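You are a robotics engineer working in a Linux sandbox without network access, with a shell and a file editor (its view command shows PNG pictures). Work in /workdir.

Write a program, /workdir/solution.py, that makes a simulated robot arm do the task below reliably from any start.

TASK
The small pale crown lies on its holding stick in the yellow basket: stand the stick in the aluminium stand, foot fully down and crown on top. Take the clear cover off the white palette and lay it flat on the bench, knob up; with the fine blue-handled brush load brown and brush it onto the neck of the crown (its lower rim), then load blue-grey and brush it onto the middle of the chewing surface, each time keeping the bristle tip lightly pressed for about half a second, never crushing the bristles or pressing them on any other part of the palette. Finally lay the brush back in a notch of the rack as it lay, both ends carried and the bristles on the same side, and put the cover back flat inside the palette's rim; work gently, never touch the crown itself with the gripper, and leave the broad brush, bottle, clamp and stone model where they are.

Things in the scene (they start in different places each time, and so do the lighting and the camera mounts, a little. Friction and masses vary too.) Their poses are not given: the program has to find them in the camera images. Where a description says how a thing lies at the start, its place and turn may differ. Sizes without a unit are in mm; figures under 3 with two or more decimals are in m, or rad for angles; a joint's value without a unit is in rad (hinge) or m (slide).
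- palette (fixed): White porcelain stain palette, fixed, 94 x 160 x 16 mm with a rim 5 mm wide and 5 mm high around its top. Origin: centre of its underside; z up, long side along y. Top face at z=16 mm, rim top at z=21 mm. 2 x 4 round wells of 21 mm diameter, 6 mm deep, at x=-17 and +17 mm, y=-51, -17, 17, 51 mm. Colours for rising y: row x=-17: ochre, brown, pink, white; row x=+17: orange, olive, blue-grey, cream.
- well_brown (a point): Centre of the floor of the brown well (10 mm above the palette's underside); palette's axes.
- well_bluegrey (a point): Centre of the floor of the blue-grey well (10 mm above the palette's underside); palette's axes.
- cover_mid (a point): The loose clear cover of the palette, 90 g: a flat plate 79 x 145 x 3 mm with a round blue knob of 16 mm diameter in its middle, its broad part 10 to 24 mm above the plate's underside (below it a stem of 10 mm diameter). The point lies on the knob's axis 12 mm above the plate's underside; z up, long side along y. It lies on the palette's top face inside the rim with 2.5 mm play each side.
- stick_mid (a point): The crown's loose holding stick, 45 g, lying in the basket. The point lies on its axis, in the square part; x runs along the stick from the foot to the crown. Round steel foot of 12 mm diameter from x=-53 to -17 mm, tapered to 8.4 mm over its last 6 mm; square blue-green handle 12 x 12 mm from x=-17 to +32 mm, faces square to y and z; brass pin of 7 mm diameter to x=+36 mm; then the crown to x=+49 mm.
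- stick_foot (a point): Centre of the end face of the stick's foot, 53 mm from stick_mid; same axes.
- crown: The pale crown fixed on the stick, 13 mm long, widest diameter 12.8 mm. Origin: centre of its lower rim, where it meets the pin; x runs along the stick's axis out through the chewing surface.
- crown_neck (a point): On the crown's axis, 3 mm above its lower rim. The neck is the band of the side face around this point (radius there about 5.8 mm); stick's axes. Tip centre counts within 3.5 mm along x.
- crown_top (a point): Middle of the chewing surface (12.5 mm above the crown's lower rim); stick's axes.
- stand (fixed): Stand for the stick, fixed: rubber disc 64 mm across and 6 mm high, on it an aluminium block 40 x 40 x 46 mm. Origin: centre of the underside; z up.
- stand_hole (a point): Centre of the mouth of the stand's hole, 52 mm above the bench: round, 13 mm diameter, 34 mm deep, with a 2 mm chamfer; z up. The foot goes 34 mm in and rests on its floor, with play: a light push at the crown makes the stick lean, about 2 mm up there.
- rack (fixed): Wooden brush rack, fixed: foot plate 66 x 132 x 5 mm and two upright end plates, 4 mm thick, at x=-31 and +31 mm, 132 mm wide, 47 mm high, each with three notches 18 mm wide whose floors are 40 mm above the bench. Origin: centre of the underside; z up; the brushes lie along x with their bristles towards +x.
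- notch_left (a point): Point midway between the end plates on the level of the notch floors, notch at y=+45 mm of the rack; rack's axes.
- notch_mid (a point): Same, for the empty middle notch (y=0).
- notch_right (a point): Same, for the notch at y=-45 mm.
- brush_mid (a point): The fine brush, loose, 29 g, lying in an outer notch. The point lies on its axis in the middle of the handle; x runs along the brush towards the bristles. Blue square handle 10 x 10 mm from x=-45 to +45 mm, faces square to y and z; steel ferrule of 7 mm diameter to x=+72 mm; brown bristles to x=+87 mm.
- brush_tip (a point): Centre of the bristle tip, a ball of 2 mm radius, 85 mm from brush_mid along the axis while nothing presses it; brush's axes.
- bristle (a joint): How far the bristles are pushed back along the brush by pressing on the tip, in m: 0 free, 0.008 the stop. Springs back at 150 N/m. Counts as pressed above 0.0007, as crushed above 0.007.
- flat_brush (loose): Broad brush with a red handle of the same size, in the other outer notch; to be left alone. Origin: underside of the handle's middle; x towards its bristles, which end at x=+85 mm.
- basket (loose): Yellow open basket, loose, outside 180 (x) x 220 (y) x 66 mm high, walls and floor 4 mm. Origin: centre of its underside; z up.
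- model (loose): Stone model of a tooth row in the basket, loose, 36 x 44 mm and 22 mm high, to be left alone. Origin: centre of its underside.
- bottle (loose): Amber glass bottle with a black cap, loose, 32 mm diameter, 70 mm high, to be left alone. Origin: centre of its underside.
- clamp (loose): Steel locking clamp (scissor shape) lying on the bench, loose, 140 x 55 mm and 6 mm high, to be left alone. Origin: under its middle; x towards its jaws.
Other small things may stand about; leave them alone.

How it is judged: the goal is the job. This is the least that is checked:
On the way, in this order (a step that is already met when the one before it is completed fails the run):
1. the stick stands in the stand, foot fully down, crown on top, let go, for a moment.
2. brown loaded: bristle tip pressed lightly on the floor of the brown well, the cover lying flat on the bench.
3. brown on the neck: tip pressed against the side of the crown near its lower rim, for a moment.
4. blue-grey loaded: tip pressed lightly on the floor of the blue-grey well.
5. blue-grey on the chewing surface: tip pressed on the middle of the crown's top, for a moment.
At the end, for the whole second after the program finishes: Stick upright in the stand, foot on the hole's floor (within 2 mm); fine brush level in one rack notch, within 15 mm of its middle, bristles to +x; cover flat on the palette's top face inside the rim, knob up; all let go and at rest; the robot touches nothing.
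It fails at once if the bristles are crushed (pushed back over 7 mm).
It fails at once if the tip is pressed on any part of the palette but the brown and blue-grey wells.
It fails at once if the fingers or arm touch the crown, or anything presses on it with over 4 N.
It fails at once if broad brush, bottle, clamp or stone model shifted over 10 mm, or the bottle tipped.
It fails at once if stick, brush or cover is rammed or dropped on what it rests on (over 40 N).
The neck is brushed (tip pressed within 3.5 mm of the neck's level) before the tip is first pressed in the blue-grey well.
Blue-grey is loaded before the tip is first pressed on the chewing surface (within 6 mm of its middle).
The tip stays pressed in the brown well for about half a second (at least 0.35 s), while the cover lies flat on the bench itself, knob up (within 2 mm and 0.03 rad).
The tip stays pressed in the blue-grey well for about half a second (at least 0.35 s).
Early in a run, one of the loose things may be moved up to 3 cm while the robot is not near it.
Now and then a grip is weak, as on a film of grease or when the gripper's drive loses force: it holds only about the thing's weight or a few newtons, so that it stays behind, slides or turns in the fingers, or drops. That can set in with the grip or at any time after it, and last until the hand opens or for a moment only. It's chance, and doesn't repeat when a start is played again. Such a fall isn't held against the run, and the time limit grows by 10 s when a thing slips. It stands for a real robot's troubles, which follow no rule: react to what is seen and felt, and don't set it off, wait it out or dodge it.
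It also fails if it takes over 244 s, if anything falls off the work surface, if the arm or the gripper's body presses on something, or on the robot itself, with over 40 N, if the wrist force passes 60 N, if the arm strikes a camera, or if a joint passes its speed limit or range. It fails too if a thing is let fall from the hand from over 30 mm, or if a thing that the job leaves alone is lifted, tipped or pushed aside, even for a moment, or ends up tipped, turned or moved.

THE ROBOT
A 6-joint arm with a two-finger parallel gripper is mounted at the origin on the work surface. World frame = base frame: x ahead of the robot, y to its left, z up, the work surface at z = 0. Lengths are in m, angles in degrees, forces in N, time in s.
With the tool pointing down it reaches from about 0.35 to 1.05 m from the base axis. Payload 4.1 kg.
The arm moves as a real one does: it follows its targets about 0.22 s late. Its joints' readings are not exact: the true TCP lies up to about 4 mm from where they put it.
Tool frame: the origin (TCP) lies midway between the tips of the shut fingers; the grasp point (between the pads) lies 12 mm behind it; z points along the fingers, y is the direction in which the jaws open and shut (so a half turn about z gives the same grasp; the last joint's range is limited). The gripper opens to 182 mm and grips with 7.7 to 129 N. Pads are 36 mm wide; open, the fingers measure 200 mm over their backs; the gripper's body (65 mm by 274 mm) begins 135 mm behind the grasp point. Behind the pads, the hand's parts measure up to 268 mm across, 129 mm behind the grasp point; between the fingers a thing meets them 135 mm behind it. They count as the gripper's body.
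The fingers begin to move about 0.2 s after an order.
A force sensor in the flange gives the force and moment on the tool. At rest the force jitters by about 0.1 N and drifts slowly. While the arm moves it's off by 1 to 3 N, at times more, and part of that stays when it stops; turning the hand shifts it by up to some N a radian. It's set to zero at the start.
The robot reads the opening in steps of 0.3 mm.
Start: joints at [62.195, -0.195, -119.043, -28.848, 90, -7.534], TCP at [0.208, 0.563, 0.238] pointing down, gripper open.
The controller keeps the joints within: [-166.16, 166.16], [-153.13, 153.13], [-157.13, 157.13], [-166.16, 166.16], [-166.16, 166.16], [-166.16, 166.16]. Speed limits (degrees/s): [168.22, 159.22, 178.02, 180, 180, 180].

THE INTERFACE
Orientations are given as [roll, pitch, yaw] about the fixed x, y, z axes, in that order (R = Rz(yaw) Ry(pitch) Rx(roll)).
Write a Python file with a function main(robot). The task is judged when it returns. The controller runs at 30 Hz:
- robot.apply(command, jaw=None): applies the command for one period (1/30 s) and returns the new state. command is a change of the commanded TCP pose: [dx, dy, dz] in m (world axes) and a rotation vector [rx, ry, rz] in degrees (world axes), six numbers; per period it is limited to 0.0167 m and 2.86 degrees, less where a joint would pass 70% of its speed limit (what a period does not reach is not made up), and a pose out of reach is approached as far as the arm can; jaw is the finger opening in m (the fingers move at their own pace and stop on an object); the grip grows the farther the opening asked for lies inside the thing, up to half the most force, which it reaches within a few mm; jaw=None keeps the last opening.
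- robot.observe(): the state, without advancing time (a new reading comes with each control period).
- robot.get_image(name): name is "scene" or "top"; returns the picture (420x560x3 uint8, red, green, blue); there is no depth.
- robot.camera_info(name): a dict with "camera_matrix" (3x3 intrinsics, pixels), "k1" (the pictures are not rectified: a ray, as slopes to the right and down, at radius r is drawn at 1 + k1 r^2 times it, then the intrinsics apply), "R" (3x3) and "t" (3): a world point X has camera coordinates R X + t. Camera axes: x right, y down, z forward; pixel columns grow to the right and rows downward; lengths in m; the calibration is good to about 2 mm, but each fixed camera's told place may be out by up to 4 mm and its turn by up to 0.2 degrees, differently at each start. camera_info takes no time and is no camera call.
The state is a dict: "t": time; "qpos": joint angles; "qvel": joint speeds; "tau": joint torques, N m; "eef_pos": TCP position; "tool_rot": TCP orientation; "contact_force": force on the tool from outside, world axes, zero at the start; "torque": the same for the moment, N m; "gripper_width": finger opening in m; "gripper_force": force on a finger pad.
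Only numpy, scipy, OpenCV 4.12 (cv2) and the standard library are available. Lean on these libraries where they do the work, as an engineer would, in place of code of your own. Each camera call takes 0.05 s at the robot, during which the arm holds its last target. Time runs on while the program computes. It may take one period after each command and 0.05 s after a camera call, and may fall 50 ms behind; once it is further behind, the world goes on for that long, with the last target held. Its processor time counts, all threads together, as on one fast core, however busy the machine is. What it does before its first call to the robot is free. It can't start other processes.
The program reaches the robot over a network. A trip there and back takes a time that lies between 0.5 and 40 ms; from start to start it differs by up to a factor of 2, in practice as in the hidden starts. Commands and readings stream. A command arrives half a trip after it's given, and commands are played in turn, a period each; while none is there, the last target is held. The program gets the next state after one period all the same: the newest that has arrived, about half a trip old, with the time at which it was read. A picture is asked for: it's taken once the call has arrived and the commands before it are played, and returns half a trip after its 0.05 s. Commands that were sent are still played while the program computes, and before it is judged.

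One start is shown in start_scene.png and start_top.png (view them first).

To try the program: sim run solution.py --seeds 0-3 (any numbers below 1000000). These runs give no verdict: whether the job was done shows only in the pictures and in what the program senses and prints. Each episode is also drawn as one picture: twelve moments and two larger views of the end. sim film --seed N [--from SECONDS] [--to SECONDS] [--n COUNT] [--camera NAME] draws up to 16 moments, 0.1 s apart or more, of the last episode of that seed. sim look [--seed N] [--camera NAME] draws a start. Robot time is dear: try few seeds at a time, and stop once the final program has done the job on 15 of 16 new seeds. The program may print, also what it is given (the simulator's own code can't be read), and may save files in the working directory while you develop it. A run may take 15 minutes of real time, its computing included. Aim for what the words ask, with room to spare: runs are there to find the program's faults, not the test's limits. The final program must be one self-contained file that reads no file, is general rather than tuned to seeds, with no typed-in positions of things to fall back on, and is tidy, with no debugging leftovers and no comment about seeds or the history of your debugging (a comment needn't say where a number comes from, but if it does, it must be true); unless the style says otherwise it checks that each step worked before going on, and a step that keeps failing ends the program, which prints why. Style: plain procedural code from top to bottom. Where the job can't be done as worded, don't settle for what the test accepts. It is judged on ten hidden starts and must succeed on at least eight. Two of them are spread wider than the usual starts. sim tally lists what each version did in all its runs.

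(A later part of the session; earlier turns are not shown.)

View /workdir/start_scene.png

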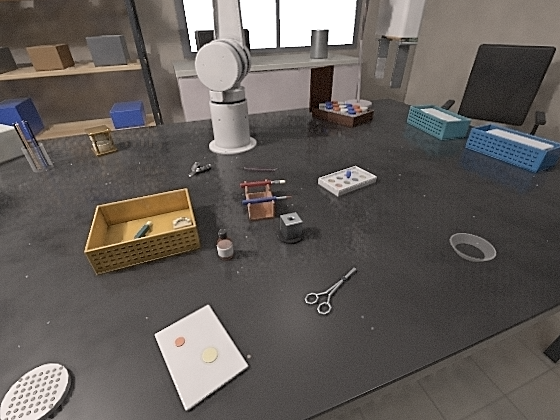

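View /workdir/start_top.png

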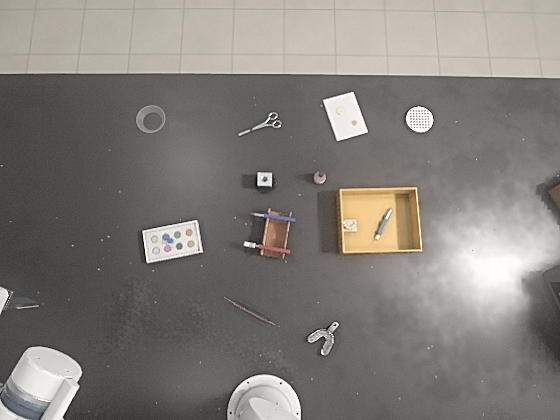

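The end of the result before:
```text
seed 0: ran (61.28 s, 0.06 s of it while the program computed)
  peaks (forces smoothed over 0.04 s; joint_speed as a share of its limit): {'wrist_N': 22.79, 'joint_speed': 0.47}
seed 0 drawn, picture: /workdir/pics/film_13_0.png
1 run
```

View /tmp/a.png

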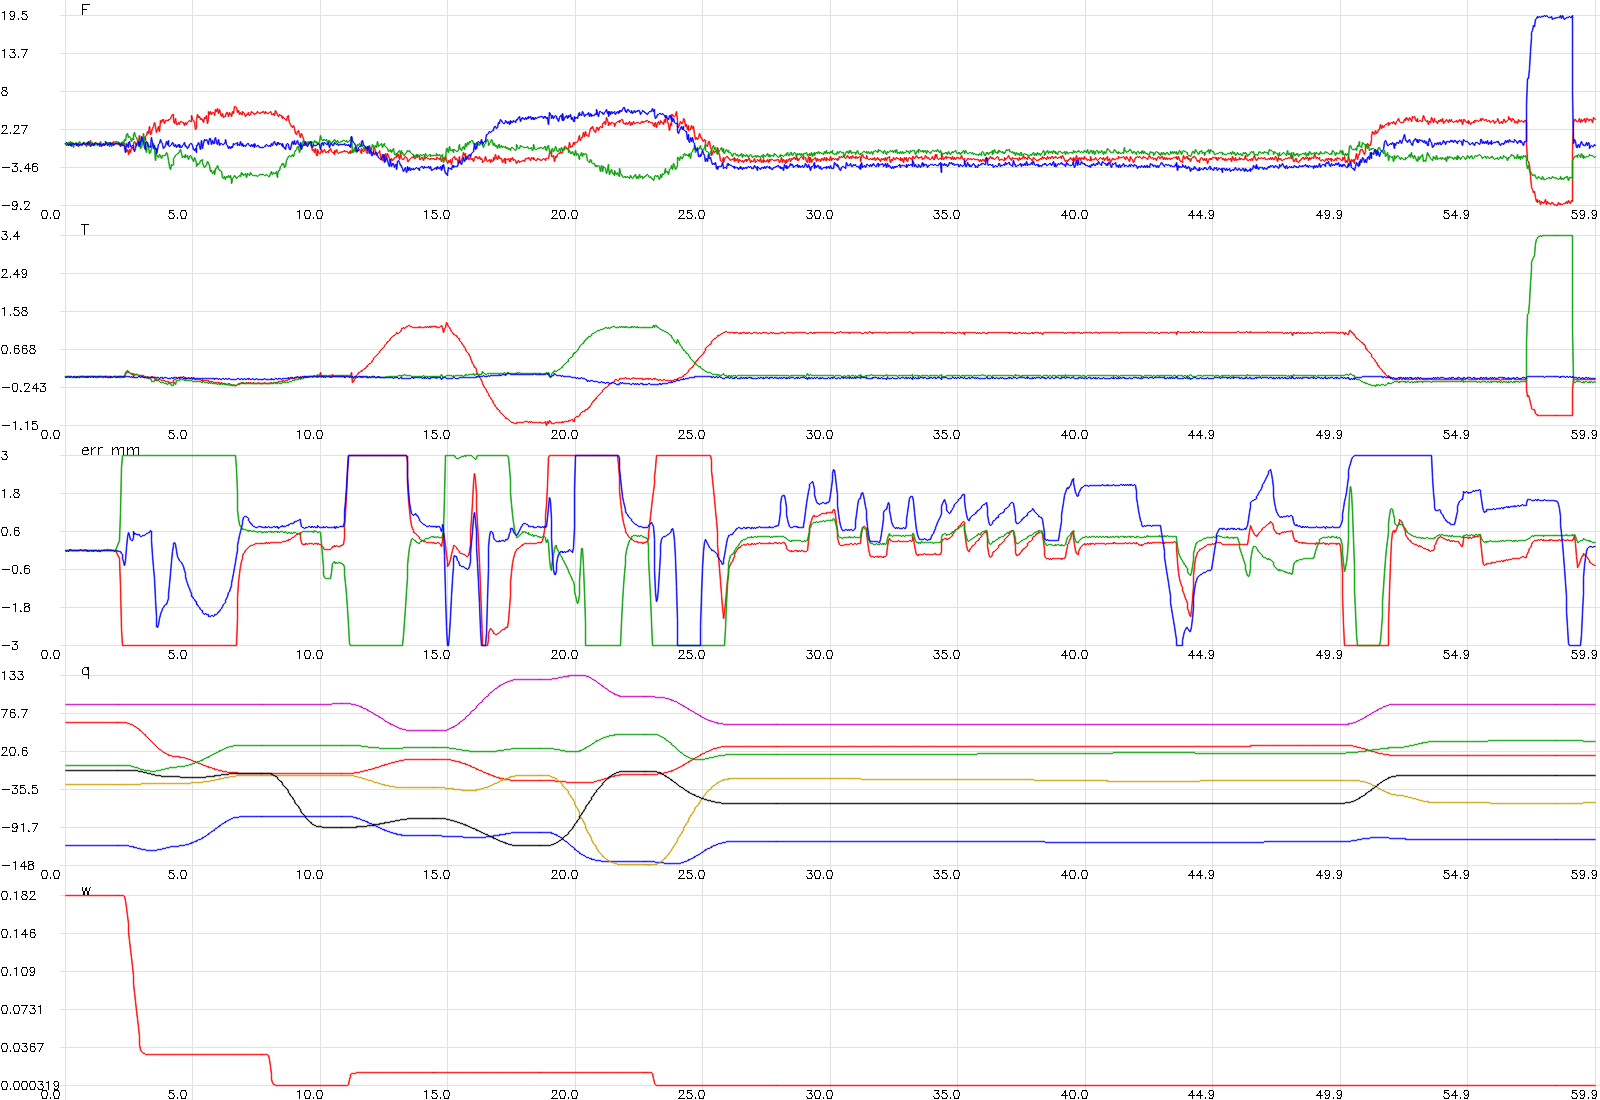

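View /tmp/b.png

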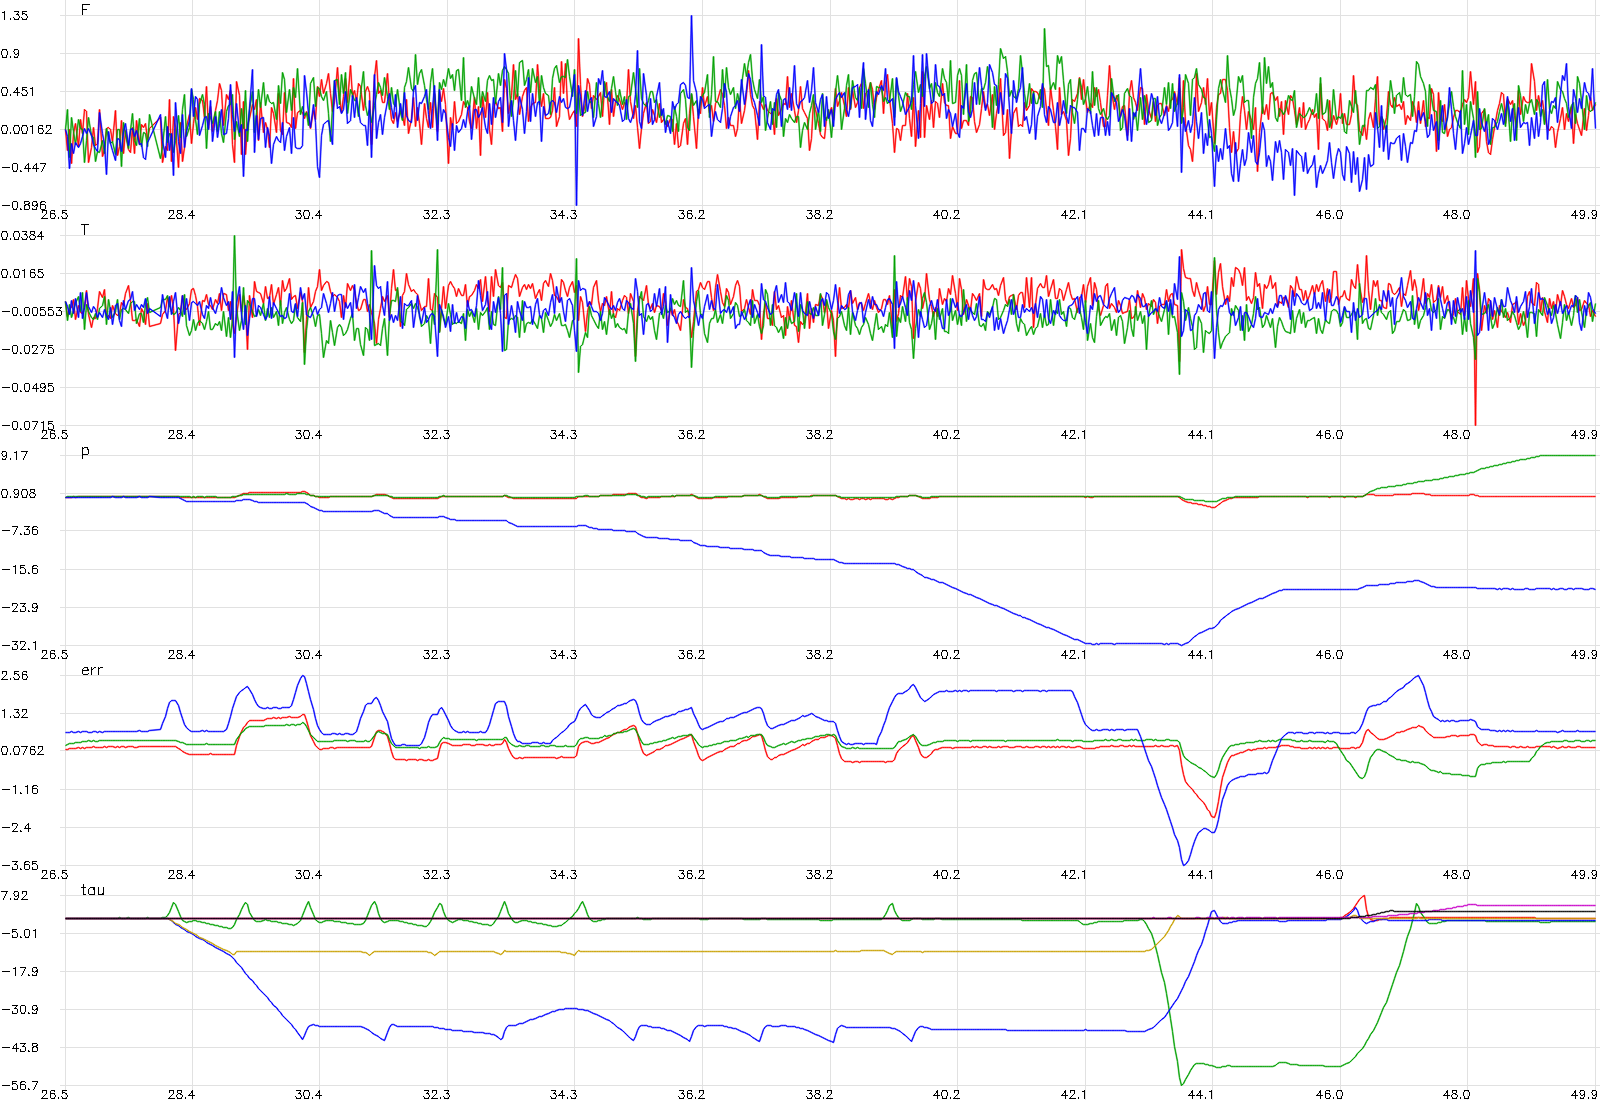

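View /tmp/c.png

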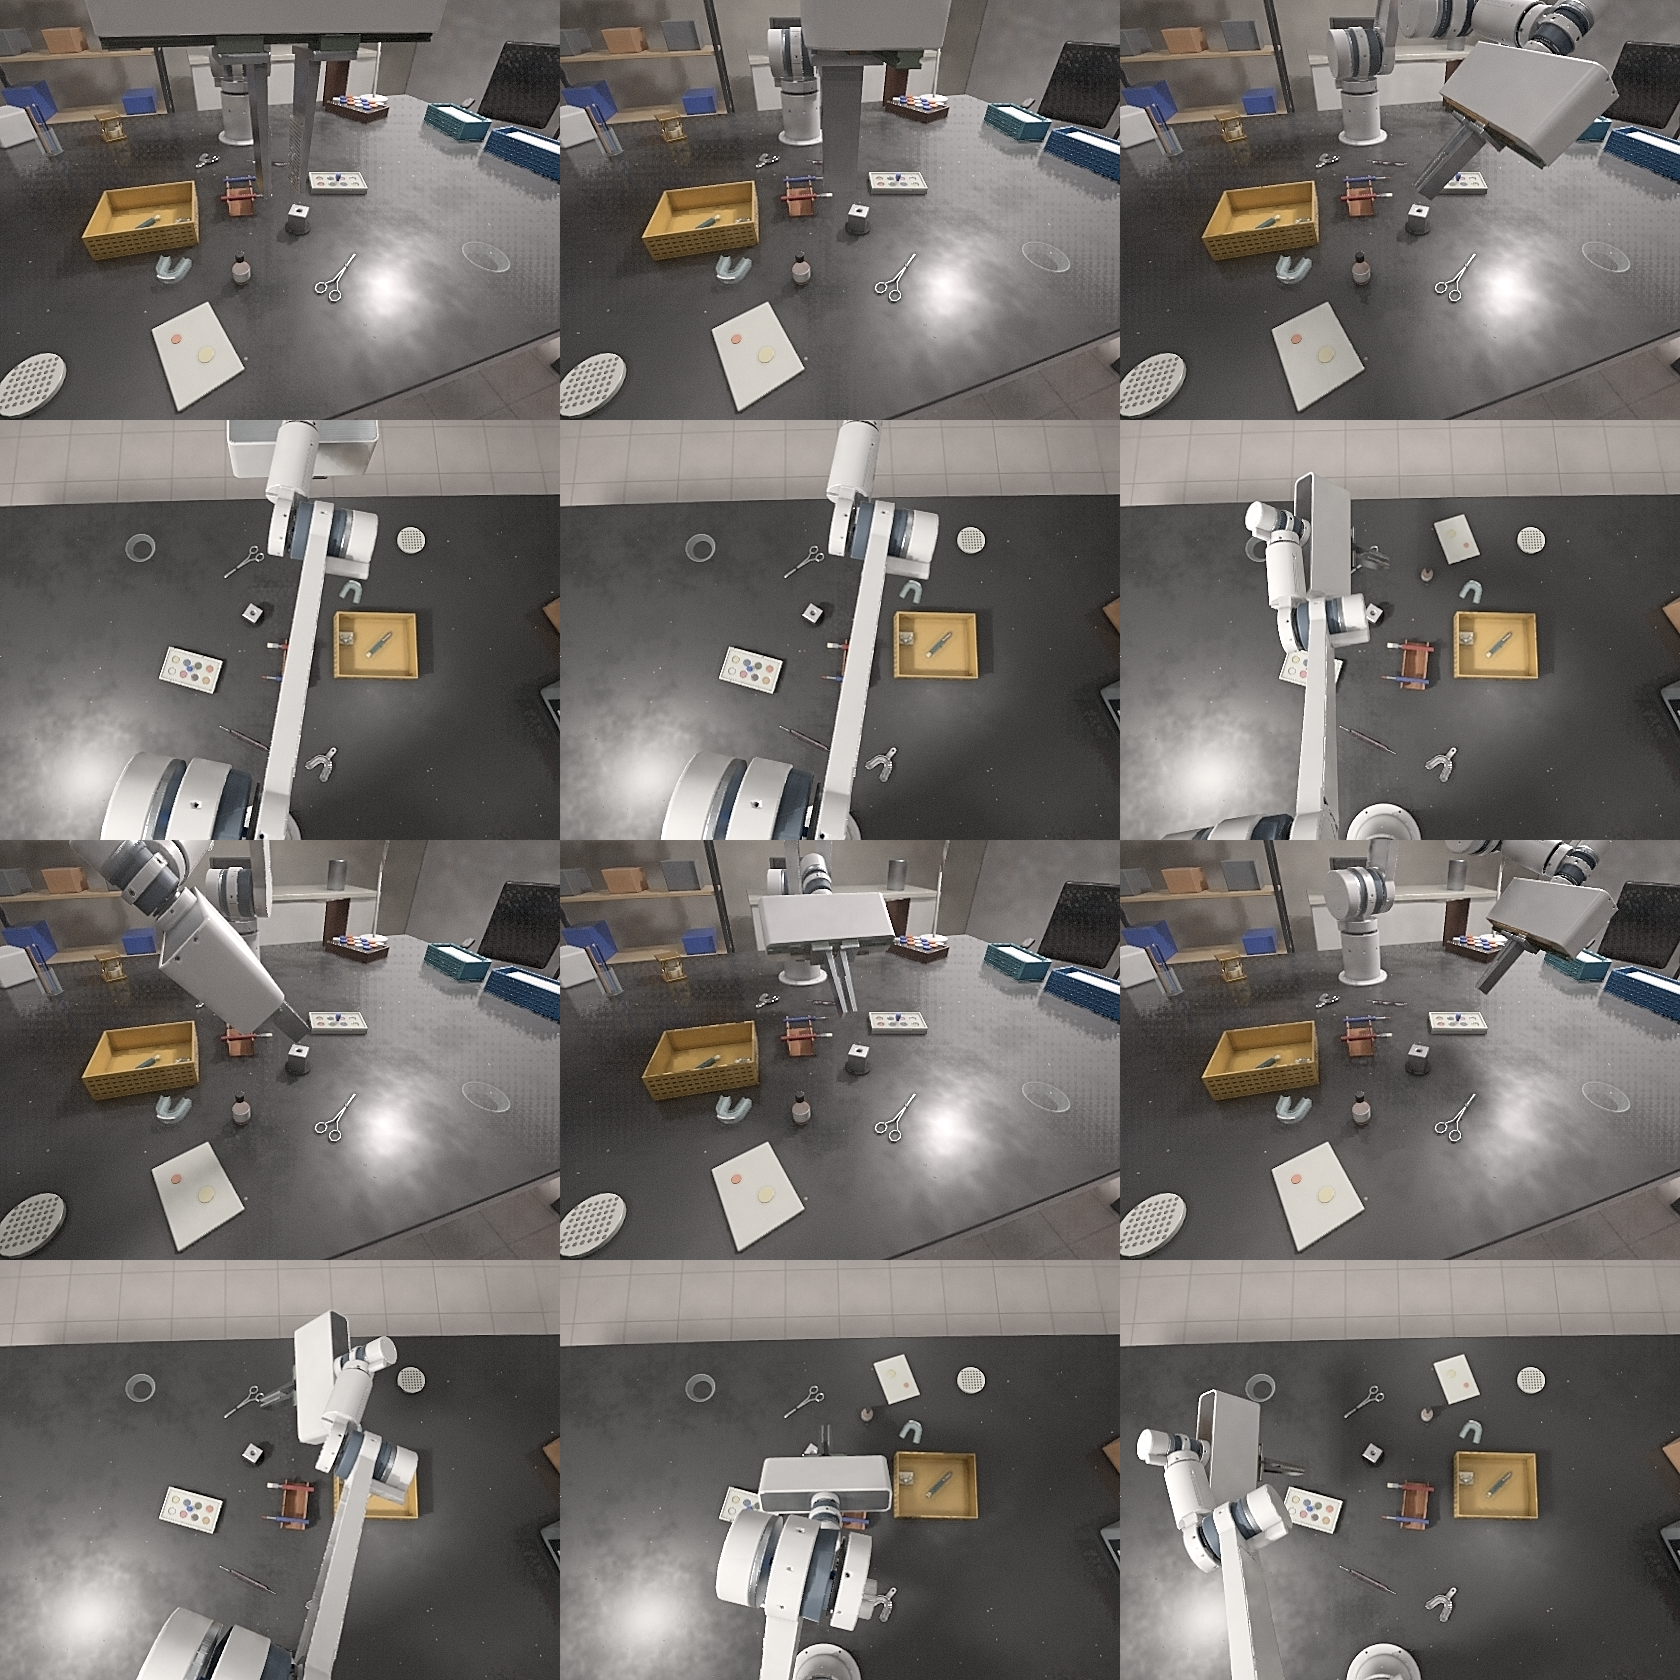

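```bash
cd /workdir; cat > kin.py <<'E'
import pickle,numpy as np,cv2
from scipy.spatial.transform import Rotation as Ro
from scipy.optimize import least_squares
np.set_printoptions(precision=4,suppress=True,linewidth=160)
L,I,C=pickle.load(open('e1.pkl','rb'))
M=L[::6]
q=np.radians([l['qpos'] for l in M]);P=np.array([l['eef_pos'] for l in M]);R=Ro.from_euler('xyz',[l['tool_rot'] for l in M],degrees=True)
q0=np.radians([0,0,-90,0,90,0])
def fk(x,q):
    w=x[:18].reshape(6,3);w=w/np.linalg.norm(w,axis=1)[:,None];c=x[18:36].reshape(6,3)
    p=np.tile(x[36:39],(len(q),1));r=Ro.from_rotvec(x[39:42])
    for j in range(5,-1,-1):
        a=Ro.from_rotvec((q[:,j]-q0[j])[:,None]*w[j]);p=a.apply(p-c[j])+c[j];r=a*r
    return p,r
best=None
for s5 in(1,-1):
  x0=np.r_[0,0,1,0,1,0,0,-1,0,0,1,0,s5,0,0,0,0,-1,0,0,0,0,0,.3,0,0,.8,.5,0,.8,.6,0,.8,.6,.08,.5,.6,.08,.4,np.pi,0,0]
  def f(x):
    p,r=fk(x,q);return np.r_[(p-P).ravel(),.3*(r*R.inv()).as_rotvec().ravel(),1e-4*(x-x0)]
  o=least_squares(f,x0)
  if best is None or o.cost<best.cost:best=o
x=best.x;print(best.cost,abs(best.fun).max());w=x[:18].reshape(6,3);print(w/np.linalg.norm(w,axis=1)[:,None],x[18:36].reshape(6,3),x[36:],sep='\n')
T=[l for l in L if l['tag']=='touch']
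for l in T[45:]:
  if l['contact_force'][2]>.9 or 1:print(round(l['t'],2),l['eef_pos']*1000,l['cp']*1000,l['contact_force'],l['torque'])
  if l['contact_force'][2]>19:break
cv2.imwrite('/tmp/a.png',np.hstack([cv2.resize(I[i][1]['scene'][30:230,x:x+130,::-1],None,fx=4,fy=4,interpolation=cv2.INTER_CUBIC) for i,x in((1,220),(2,220),(3,270))]))
E
python3 kin.py
```

View /tmp/a.png

View /workdir/pics/film_13_0.png

```text
1.1692770779448783e-10 7.869999980897995e-06
[[-0. -0.  1.]
 [-0.  1.  0.]
 [ 0. -1. -0.]
 [-0.  1.  0.]
 [ 1. -0. -0.]
 [ 0.  0. -1.]]
[[-0.      0.     -0.    ]
 [ 0.     -0.      0.3116]
 [-0.     -0.      0.7598]
 [ 0.4265  0.      0.7598]
 [ 0.6     0.0787  0.7598]
 [ 0.6493  0.0787  0.5   ]]
[ 0.6493  0.0787  0.4443  3.1416 -0.     -0.    ]
55.95 [679.6202 250.2623   6.4044] [680.  250.    5.1] [ 3.5295 -2.1069  0.2891] [-0.0637 -0.12   -0.0335]
55.98 [679.5939 250.265    6.2373] [680.   250.     4.95] [ 3.1708 -2.312   0.2078] [-0.0646 -0.122  -0.0157]
56.02 [679.6051 250.2779   6.0906] [680.  250.    4.8] [ 3.3357 -2.1997  0.1642] [-0.0617 -0.1149 -0.0292]
56.05 [679.6398 250.2634   5.971 ] [680.   250.     4.65] [ 3.447  -2.2229  0.331 ] [-0.0589 -0.1148 -0.0273]
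56.08 [679.6267 250.2807   5.8093] [680.  250.    4.5] [ 3.5424 -2.015   0.3052] [-0.0466 -0.1128 -0.0323]
56.12 [679.6276 250.2784   5.6663] [680.   250.     4.35] [ 3.8362 -2.1238  0.3988] [-0.0635 -0.1332 -0.0332]
56.15 [679.6378 250.2673   5.5209] [680.  250.    4.2] [ 3.5284 -2.2875  0.3615] [-0.0649 -0.1215 -0.0244]
56.18 [679.646  250.2721   5.3666] [680.   250.     4.05] [ 3.1481 -2.1139 -0.0682] [-0.0726 -0.1212 -0.0204]
56.22 [679.6436 250.2924   5.2197] [680.  250.    3.9] [ 3.293  -1.9281 -0.1728] [-0.0782 -0.1303 -0.0242]
56.25 [679.6577 250.2819   5.0941] [680.   250.     3.75] [ 3.4017 -2.1184  0.0321] [-0.0698 -0.1177 -0.0189]
56.28 [679.65   250.29     4.9228] [680.  250.    3.6] [ 3.1261 -2.1157  0.0269] [-0.0628 -0.1258 -0.0244]
56.32 [679.6524 250.303    4.7752] [680.   250.     3.45] [ 3.5127 -1.9191  0.0527] [-0.0621 -0.1173 -0.0298]
56.35 [679.6717 250.289    4.6419] [680.  250.    3.3] [ 3.7368 -1.7254 -0.0113] [-0.0714 -0.1219 -0.0238]
56.38 [679.6821 250.2824   4.4994] [680.   250.     3.15] [ 3.7684 -1.9066  0.1357] [-0.0705 -0.1185 -0.026 ]
56.42 [679.6758 250.2956   4.3429] [680. 250.   3.] [ 3.3074 -2.0466  0.5038] [-0.0584 -0.1271 -0.0319]
56.45 [679.6925 250.2998   4.2137] [680.   250.     2.85] [ 3.3938 -2.0812  0.1648] [-0.0695 -0.1197 -0.0271]
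56.48 [679.6735 250.2987   4.0433] [680.  250.    2.7] [ 3.5604 -2.4661  0.4595] [-0.0657 -0.125  -0.0308]
56.52 [679.6904 250.2941   3.9031] [680.   250.     2.55] [ 3.7025 -1.9797  0.3049] [-0.0582 -0.1179 -0.0302]
56.55 [679.688  250.2969   3.7619] [680.  250.    2.4] [ 4.0862 -2.162   0.2321] [-0.0629 -0.1258 -0.0229]
56.58 [679.6919 250.2931   3.5904] [680.   250.     2.25] [ 3.6434 -2.0304  0.7435] [-0.066  -0.1342 -0.0284]
56.62 [679.7017 250.3084   3.4654] [680.  250.    2.1] [ 3.8242 -1.886   0.3477] [-0.0584 -0.1102 -0.0278]
56.65 [679.7155 250.2963   3.3217] [680.   250.     1.95] [ 3.3472 -1.5331  0.4373] [-0.0551 -0.1118 -0.0341]
56.68 [679.7223 250.281    3.1755] [680.  250.    1.8] [ 3.8523 -1.6683  0.3522] [-0.0508 -0.1247 -0.0374]
56.72 [679.7263 250.302    3.0326] [680.   250.     1.65] [ 3.642  -1.7147  0.2201] [-0.0482 -0.1207 -0.0227]
56.75 [679.7298 250.2782   2.8897] [680.  250.    1.5] [ 3.476  -1.9669  0.5144] [-0.0592 -0.1185 -0.0326]
56.78 [679.725  250.2958   2.7278] [680.   250.     1.35] [ 3.3125 -2.1643  0.6314] [-0.053  -0.1231 -0.0314]
56.82 [679.7264 250.2968   2.5784] [680.  250.    1.2] [ 3.2958 -2.0922  0.5048] [-0.0593 -0.1177 -0.0312]
56.85 [679.7212 250.2912   2.4301] [680.   250.     1.05] [ 3.4615 -2.2339  0.3279] [-0.0594 -0.1127 -0.0172]
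56.88 [679.7455 250.2822   2.3055] [680.  250.    0.9] [ 3.0362 -1.5538  0.1348] [-0.0647 -0.1168 -0.011 ]
56.92 [679.739  250.3154   2.158 ] [680.   250.     0.75] [ 3.7178 -2.1168  0.3841] [-0.0675 -0.1153 -0.0272]
56.95 [679.7403 250.2886   1.9876] [680.  250.    0.6] [ 3.3581 -1.9482  0.4682] [-0.0586 -0.1294 -0.029 ]
56.98 [679.7481 250.3058   1.853 ] [680.   250.     0.45] [ 3.4287 -2.3497  0.303 ] [-0.0545 -0.1161 -0.0305]
57.02 [679.7524 250.2916   1.6967] [680.  250.    0.3] [ 3.4193 -1.8484  0.5771] [-0.0541 -0.1116 -0.0293]
57.05 [679.7508 250.3096   1.555 ] [680.   250.     0.15] [ 3.511  -1.9275  0.3378] [-0.0579 -0.1186 -0.0338]
57.08 [679.7817 250.3007   1.426 ] [680. 250.  -0.] [ 3.3608 -2.1145  0.0812] [-0.0606 -0.1139 -0.0198]
57.12 [679.782  250.2993   1.2591] [680.   250.    -0.15] [ 3.2791 -1.683  -0.1502] [-0.0548 -0.1052 -0.0265]
57.15 [679.7609 250.3076   1.106 ] [680.  250.   -0.3] [ 3.4784 -1.8107  0.3486] [-0.063  -0.1146 -0.0248]
57.18 [679.7678 250.2935   0.9442] [680.   250.    -0.45] [ 3.5802 -1.6899  0.311 ] [-0.0619 -0.1203 -0.0311]
57.22 [679.7631 250.3222   0.8205] [680.  250.   -0.6] [ 3.2284 -2.1625  0.3636] [-0.061  -0.1048 -0.0361]
57.25 [679.8113 250.3169   0.7198] [680.   250.    -0.75] [ 0.1047 -2.9606  5.8092] [-0.2931  0.8176 -0.0079]
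57.28 [679.8917 250.3298   0.6974] [680.  250.   -0.9] [-2.4785 -3.6501  9.9202] [-0.463   1.4954  0.0097]
57.32 [679.9586 250.3498   0.6901] [680.  250.   -0.9] [-2.6435 -3.2693  9.9185] [-0.4534  1.5198  0.0144]
57.35 [680.0365 250.3781   0.7082] [680.  250.   -0.9] [-3.2944 -3.9196 11.347 ] [-0.517   1.7757  0.0102]
57.38 [680.0913 250.3993   0.6949] [680.  250.   -0.9] [-4.8835 -4.2577 13.8886] [-0.6423  2.2401  0.0049]
57.42 [680.1379 250.4379   0.6673] [680.  250.   -0.9] [-6.3601 -4.2668 16.1152] [-0.7209  2.5856  0.012 ]
57.45 [680.1879 250.4159   0.6579] [680.  250.   -0.9] [-6.5344 -4.4327 16.8285] [-0.7483  2.7367  0.0081]
57.48 [680.252  250.4441   0.675 ] [680.  250.   -0.9] [-6.9129 -4.785  17.1886] [-0.7762  2.8053  0.0083]
57.52 [680.2705 250.436    0.6674] [680.  250.   -0.9] [-7.2468 -4.7612 17.892 ] [-0.7774  2.8636  0.0035]
57.55 [680.2874 250.4563   0.663 ] [680.  250.   -0.9] [-7.1784 -4.6472 17.7163] [-0.7874  2.9106  0.0102]
57.58 [680.3096 250.468    0.6817] [680.  250.   -0.9] [-8.0909 -4.9495 18.8293] [-0.8758  3.1976  0.0042]
57.62 [680.3038 250.4473   0.6503] [680.  250.   -0.9] [-8.6064 -5.1317 18.9681] [-0.8987  3.303   0.0013]
57.65 [680.3003 250.4514   0.6633] [680.  250.   -0.9] [-8.417  -5.2116 19.1956] [-0.9078  3.3216  0.004 ]
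```

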